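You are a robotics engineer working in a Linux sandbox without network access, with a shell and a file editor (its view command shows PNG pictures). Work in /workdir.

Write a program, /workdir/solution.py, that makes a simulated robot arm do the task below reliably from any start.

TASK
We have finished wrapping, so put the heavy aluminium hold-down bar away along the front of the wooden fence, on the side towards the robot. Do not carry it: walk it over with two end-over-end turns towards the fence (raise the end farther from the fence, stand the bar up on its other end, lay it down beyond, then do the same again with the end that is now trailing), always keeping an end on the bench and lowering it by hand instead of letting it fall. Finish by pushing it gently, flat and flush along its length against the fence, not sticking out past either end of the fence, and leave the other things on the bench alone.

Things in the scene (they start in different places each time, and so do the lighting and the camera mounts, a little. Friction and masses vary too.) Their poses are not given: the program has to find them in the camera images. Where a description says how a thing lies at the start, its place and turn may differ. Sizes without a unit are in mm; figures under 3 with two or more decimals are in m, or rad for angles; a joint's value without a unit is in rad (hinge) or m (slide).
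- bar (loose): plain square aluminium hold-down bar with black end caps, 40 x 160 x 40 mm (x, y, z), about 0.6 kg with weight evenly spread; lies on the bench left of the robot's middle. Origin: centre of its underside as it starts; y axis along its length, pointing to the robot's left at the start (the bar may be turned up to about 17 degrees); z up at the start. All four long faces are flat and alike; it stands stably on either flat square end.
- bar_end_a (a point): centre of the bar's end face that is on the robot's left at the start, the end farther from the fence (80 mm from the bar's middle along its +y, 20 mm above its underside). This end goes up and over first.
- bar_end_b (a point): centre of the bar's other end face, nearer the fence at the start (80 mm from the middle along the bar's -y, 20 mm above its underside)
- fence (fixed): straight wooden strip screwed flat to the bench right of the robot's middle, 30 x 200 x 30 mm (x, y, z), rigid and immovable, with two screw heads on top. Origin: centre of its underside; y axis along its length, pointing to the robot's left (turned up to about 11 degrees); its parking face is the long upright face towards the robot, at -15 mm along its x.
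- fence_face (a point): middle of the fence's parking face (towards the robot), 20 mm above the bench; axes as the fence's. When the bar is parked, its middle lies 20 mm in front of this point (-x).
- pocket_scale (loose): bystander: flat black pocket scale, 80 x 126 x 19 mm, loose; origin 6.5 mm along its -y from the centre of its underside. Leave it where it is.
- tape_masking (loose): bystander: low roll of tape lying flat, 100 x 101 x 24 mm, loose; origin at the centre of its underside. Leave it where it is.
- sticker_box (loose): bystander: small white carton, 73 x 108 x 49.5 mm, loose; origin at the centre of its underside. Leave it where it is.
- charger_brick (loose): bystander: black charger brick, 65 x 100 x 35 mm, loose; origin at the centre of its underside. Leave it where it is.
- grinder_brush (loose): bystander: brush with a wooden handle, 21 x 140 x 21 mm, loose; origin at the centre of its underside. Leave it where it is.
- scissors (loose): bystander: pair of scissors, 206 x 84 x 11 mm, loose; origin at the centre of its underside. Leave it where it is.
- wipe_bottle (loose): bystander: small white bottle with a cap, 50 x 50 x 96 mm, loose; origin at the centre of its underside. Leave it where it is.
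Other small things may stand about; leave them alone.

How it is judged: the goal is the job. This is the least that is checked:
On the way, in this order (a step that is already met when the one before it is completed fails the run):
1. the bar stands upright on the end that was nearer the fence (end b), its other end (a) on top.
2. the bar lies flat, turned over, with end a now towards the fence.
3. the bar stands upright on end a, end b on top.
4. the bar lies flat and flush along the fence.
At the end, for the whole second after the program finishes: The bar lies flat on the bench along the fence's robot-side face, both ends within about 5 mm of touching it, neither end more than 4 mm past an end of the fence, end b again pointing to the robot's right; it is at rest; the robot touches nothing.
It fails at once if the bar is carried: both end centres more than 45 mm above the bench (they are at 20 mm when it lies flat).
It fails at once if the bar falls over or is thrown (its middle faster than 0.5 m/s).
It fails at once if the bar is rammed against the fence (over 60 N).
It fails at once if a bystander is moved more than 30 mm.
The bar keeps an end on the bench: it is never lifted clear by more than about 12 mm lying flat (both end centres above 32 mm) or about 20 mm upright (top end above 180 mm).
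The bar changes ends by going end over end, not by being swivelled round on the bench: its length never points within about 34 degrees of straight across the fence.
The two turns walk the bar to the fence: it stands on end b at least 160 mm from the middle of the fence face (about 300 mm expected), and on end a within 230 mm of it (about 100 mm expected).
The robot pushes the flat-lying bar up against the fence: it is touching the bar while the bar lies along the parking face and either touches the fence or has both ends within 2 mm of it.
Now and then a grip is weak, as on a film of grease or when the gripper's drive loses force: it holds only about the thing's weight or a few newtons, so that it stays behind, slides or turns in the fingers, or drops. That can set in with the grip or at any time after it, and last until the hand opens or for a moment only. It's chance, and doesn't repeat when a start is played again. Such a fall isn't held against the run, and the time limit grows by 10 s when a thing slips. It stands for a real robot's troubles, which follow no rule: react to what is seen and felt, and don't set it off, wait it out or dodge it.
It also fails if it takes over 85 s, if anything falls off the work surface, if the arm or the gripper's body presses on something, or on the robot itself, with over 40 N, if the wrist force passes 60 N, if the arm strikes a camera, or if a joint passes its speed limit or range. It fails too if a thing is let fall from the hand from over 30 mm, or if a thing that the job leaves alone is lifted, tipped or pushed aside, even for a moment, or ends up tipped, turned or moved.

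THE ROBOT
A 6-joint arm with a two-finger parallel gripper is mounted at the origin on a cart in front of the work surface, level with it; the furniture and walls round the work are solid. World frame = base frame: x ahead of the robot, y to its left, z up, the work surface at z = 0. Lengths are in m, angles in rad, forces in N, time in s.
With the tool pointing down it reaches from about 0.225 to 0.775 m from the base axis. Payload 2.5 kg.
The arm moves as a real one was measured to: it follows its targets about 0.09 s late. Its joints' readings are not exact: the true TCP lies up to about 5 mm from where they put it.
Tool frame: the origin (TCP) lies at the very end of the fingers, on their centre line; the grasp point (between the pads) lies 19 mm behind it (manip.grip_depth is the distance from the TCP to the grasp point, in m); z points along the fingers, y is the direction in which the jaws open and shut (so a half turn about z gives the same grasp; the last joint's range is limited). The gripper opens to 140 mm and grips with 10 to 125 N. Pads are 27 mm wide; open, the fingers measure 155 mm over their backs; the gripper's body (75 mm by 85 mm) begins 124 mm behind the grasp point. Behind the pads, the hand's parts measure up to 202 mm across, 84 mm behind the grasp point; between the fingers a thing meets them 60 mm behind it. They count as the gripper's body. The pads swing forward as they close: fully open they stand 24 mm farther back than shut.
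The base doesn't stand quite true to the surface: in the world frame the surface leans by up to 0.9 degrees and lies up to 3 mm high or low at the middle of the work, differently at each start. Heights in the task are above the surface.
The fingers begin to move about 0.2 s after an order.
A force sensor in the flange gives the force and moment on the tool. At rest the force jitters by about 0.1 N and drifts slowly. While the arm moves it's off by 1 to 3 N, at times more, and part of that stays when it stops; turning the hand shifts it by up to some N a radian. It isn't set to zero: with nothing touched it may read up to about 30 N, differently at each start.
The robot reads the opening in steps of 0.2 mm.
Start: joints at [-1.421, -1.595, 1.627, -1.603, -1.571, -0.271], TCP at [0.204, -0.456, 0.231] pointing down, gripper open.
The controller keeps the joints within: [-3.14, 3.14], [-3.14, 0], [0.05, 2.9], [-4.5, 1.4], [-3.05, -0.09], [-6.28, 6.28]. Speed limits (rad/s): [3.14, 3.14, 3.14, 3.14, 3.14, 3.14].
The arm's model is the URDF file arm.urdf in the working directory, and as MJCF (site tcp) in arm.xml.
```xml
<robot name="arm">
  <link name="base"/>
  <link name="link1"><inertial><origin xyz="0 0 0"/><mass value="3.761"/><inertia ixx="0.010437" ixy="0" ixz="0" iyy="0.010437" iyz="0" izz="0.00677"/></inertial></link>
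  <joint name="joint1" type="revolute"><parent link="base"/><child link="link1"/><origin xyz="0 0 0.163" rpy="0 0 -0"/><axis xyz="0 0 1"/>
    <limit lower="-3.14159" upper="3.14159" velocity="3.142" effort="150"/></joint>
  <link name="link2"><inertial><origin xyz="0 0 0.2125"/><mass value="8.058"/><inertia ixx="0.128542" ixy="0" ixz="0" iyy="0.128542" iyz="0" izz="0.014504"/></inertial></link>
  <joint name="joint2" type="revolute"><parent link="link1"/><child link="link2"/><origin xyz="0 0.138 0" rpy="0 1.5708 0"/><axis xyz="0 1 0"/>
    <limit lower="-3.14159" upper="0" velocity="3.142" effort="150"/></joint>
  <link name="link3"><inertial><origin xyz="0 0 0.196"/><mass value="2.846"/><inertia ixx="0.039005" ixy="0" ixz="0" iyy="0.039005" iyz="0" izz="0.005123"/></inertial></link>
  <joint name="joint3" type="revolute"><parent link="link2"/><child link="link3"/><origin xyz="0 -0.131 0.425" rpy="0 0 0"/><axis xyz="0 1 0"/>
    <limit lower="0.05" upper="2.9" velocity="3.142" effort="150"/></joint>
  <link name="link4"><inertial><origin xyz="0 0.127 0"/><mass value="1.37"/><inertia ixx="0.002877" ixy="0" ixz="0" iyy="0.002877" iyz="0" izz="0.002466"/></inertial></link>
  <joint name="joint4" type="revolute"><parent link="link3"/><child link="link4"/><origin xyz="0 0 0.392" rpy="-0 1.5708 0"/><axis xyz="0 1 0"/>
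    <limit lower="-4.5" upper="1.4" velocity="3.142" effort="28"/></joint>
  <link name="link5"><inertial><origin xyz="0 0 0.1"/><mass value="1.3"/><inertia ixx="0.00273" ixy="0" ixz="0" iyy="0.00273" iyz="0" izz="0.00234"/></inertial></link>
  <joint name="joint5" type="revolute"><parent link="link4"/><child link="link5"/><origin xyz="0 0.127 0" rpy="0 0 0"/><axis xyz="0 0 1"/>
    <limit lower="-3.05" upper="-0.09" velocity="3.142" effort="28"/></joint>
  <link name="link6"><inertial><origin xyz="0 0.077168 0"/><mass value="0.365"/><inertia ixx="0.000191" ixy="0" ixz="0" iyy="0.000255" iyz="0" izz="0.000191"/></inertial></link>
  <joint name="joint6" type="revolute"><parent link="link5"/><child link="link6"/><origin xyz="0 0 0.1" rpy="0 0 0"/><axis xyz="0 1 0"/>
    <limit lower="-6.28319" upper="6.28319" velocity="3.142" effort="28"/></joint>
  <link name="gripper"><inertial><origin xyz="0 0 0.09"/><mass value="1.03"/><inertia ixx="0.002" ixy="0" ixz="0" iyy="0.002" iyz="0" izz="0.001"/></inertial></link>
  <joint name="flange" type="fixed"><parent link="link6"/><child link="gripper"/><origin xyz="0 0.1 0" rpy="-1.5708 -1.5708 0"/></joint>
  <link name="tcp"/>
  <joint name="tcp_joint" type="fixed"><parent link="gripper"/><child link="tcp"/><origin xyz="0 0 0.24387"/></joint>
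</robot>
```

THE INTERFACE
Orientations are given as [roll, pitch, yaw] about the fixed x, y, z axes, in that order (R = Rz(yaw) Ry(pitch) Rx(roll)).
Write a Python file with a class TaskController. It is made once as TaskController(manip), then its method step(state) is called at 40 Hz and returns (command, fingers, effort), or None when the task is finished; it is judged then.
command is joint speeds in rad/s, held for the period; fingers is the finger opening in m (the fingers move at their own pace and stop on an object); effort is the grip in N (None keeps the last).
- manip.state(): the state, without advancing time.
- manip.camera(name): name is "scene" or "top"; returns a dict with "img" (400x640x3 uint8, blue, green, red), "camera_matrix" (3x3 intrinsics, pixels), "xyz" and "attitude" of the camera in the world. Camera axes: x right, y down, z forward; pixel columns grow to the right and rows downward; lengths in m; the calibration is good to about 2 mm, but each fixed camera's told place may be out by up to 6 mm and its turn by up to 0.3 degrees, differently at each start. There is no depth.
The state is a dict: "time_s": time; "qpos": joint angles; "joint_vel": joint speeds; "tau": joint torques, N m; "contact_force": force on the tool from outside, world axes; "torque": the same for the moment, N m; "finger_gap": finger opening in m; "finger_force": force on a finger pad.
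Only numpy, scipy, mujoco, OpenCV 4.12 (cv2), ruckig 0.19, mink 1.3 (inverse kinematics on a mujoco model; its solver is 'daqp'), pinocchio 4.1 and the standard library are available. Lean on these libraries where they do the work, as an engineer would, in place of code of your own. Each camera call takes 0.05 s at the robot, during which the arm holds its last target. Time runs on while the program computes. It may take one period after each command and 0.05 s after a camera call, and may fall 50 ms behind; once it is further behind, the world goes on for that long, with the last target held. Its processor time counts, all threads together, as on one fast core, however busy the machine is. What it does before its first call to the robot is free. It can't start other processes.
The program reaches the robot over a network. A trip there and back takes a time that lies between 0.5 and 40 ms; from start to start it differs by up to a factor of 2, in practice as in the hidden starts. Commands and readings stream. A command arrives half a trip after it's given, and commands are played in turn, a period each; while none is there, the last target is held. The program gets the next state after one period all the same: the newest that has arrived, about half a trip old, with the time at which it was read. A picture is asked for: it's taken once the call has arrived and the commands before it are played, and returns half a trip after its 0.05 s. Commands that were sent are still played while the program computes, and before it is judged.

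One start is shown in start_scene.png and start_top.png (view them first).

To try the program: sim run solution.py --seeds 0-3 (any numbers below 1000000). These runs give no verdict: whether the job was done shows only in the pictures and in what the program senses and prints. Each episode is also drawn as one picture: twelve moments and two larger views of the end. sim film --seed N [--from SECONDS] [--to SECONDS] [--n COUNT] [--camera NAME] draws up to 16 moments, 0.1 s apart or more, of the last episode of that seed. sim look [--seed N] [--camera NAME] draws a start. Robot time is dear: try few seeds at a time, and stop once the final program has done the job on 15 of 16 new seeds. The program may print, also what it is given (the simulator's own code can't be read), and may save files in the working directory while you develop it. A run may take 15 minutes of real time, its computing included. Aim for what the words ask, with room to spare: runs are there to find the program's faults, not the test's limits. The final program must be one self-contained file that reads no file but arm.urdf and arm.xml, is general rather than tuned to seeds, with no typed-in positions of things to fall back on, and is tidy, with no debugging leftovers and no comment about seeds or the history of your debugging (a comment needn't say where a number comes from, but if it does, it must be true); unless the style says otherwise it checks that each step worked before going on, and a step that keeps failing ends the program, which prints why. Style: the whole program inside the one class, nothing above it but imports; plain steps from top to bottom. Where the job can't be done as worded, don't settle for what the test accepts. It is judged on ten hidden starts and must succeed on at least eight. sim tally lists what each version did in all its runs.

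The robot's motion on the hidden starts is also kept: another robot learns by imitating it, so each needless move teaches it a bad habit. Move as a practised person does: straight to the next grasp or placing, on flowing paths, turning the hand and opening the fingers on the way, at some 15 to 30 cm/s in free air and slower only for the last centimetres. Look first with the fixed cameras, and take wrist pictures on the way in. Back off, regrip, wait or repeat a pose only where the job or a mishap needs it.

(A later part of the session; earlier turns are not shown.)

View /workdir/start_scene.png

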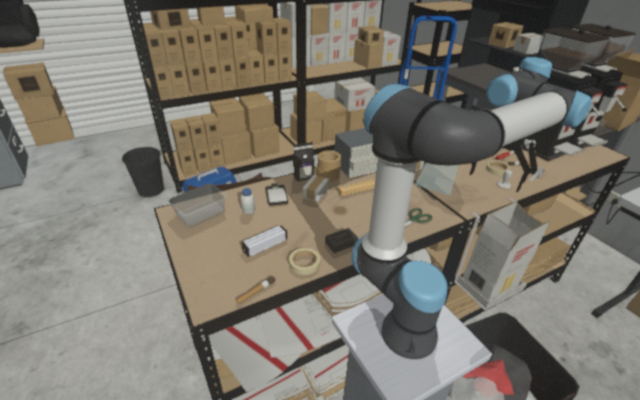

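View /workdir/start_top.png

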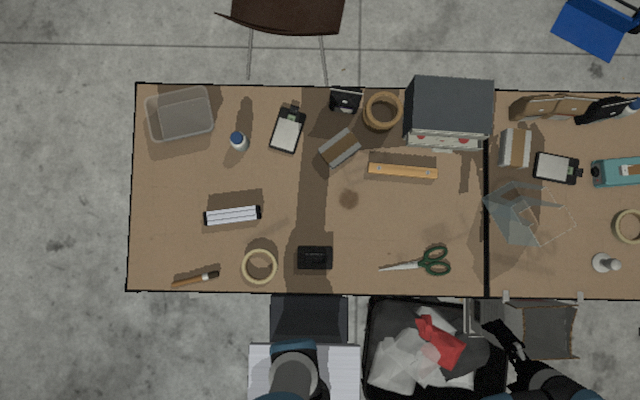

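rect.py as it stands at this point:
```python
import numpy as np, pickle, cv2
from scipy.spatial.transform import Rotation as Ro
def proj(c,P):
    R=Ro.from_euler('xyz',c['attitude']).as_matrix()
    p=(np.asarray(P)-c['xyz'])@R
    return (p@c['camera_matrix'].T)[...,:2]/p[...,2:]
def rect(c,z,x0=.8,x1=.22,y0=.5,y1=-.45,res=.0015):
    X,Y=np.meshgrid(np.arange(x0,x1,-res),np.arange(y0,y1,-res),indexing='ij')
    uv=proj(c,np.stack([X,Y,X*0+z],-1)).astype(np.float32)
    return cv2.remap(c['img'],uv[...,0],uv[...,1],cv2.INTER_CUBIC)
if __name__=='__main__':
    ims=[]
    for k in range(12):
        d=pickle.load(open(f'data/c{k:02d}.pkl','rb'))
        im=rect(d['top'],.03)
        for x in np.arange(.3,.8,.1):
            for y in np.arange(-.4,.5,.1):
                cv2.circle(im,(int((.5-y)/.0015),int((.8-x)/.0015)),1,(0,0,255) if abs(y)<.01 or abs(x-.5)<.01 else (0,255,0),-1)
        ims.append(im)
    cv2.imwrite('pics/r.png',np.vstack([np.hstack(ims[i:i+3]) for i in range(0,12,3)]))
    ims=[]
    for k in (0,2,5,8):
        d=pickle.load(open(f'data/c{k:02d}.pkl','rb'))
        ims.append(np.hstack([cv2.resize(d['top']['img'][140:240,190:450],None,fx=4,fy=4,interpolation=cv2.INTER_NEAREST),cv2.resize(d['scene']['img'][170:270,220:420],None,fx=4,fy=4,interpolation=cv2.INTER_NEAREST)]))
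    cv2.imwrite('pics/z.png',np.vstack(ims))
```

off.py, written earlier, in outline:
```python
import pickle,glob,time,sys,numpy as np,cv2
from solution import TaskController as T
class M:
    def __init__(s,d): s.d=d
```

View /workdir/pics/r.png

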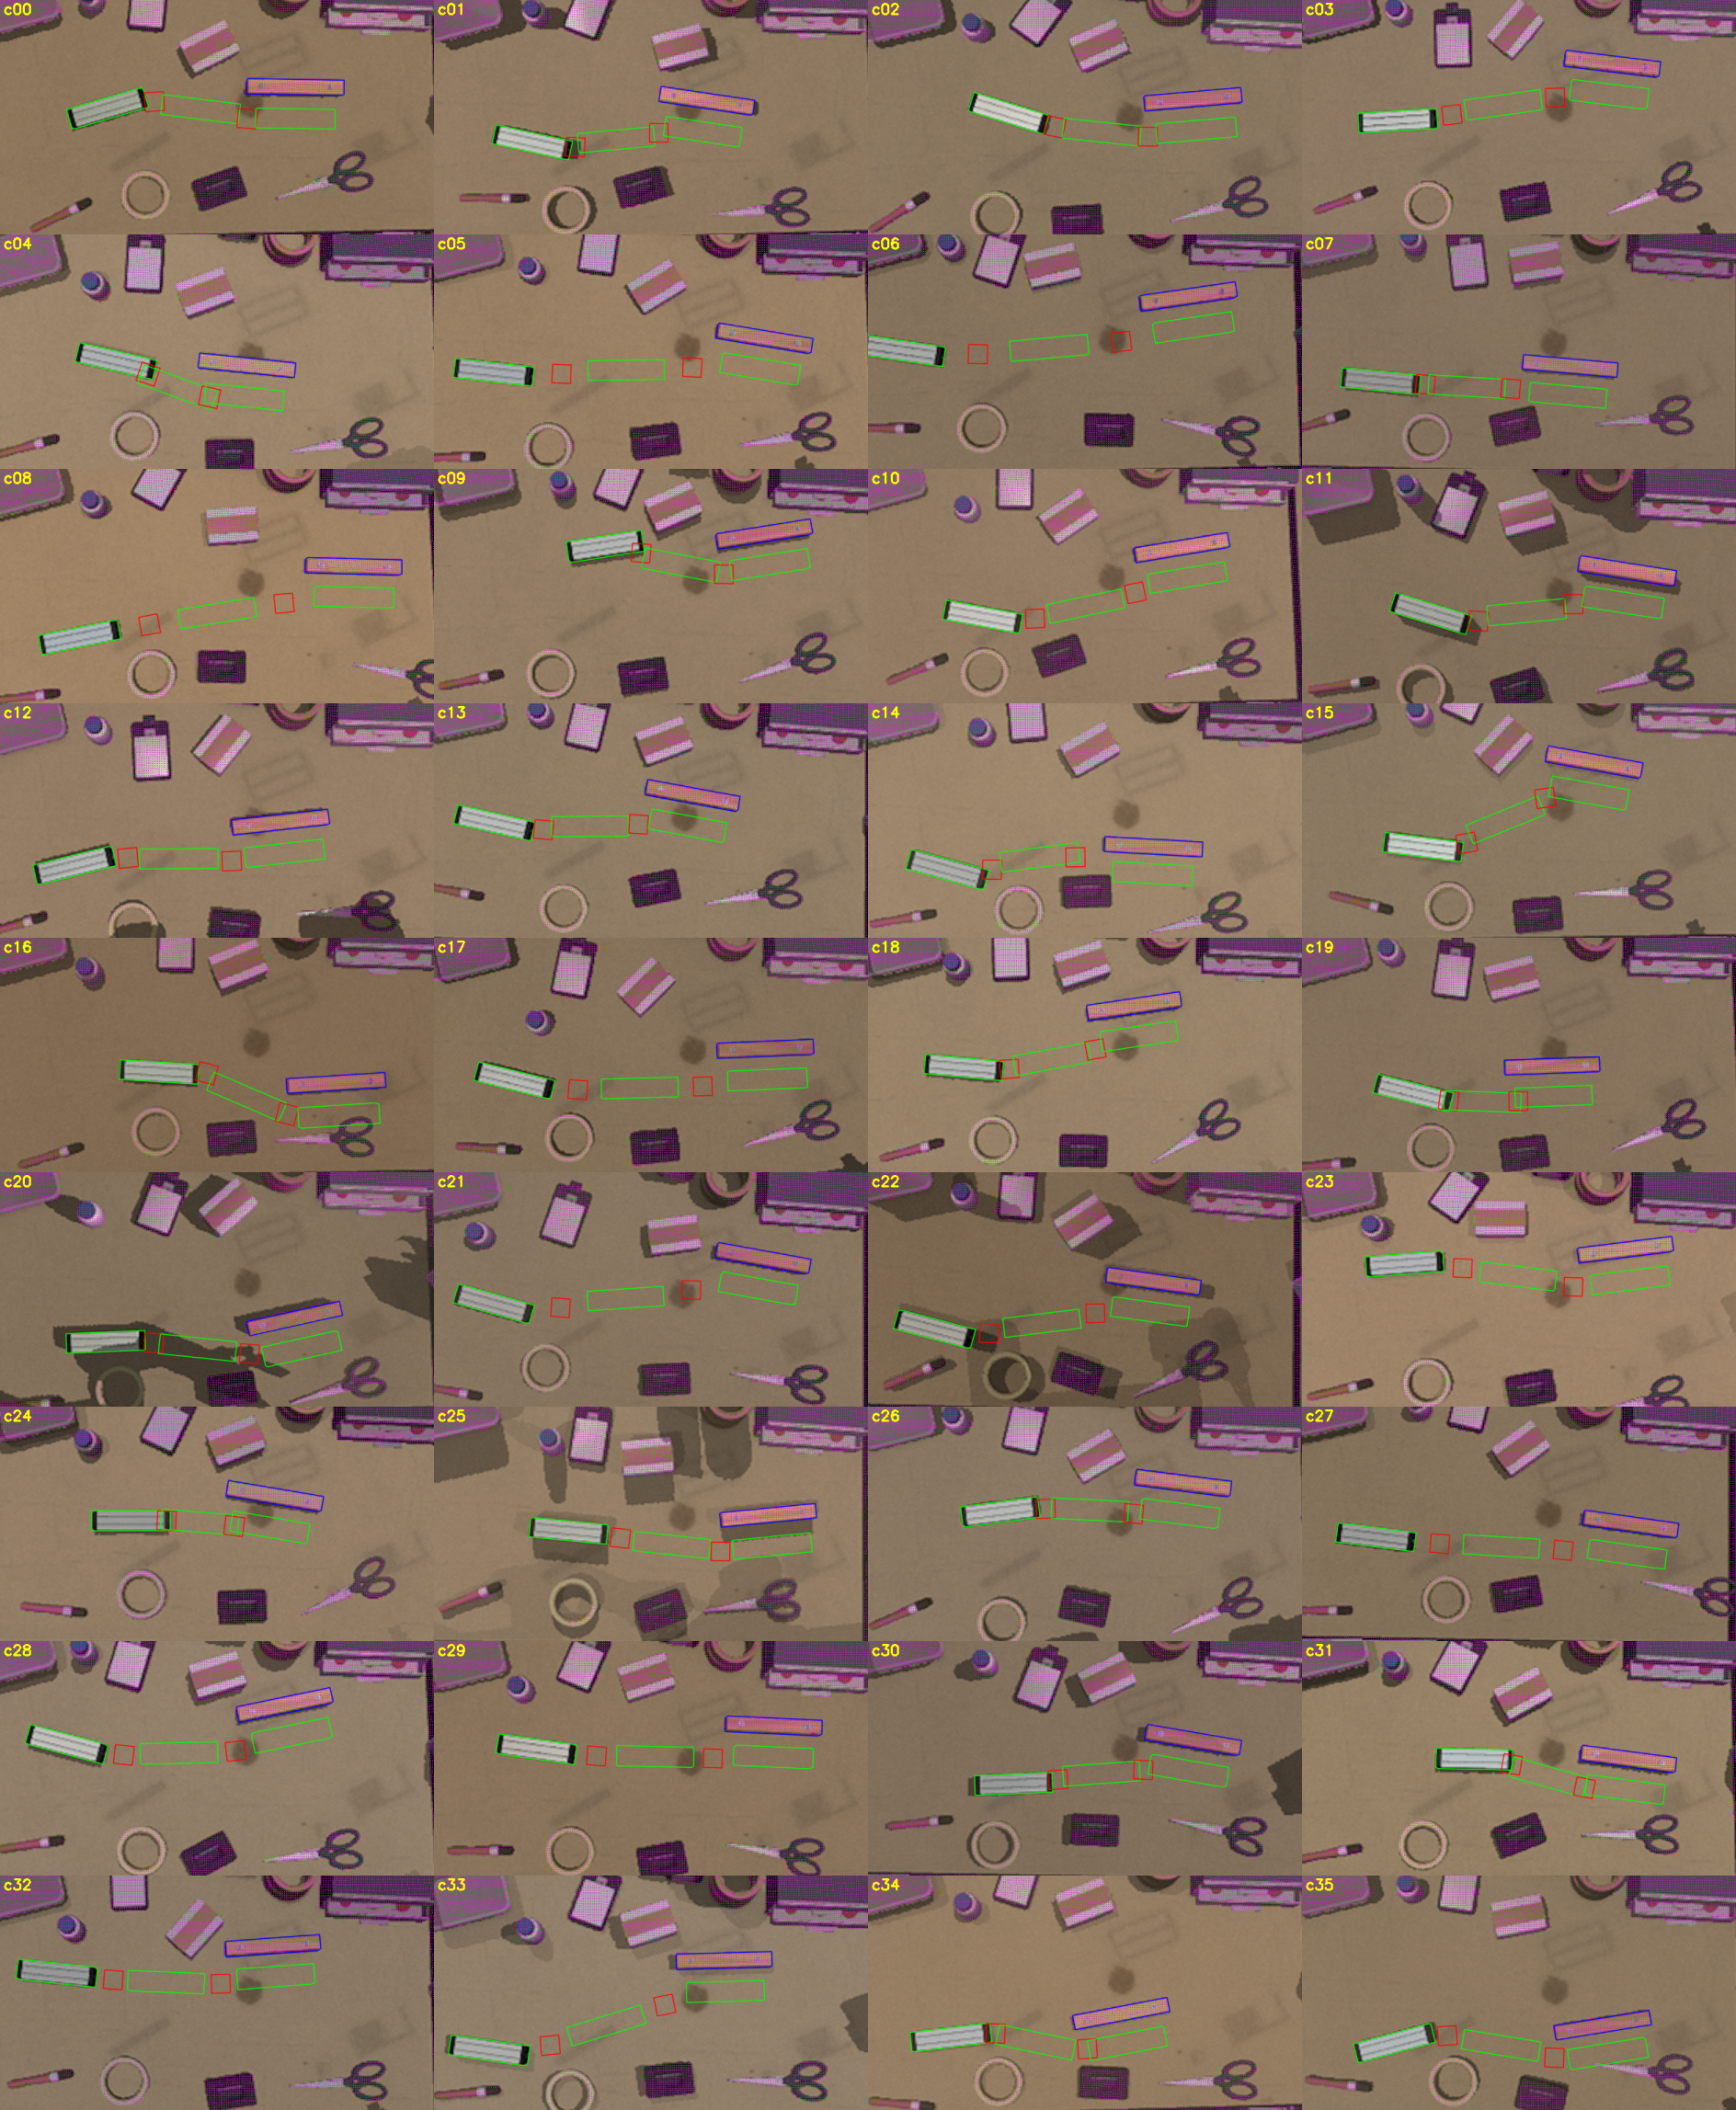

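```bash
cd /workdir; cat > zoom.py <<'E'
from rect import *
from off import *
ims=[]
for k in (14,16,35,34,20,22,25):
    d=pickle.load(open(f'data/c{k:02d}.pkl','rb')); c=T(M(d)); v=c.look('top')
    kw=dict(x0=.56,x1=.28,y0=.2,y1=-.42,res=.001)
    im=rect(d['top'],.015,**kw)
    g=lambda a,s: rect(dict(d['top'],img=cv2.cvtColor(np.clip(128+a*s,0,255).astype(np.uint8),cv2.COLOR_GRAY2BGR)),.015,**kw)
    ims.append(np.hstack([cv2.convertScaleAbs(im,alpha=1.4),g(v['chroma'][...,0],400),g(v['chroma'][...,1],600)]))
    print(k,np.percentile(v['bright'][140:270,160:460],[.5,1,3,10]))
cv2.imwrite('pics/z.png',np.vstack(ims))
E
python zoom.py
```

View /workdir/pics/z.png

```text
14 [-0.92399256 -0.8721323  -0.65824825 -0.07794873]
16 [-0.97804839 -0.91536778 -0.69353839 -0.07495499]
35 [-0.87384987 -0.81409615 -0.55637862 -0.06611856]
34 [-0.90903591 -0.85368354 -0.60013178 -0.06705395]
20 [-1.62469065 -1.43650723 -0.67314833 -0.59513134]
22 [-1.34982163 -1.19090152 -0.8776269  -0.39016247]
25 [-0.95922017 -0.90346289 -0.68785302 -0.36640438]
```

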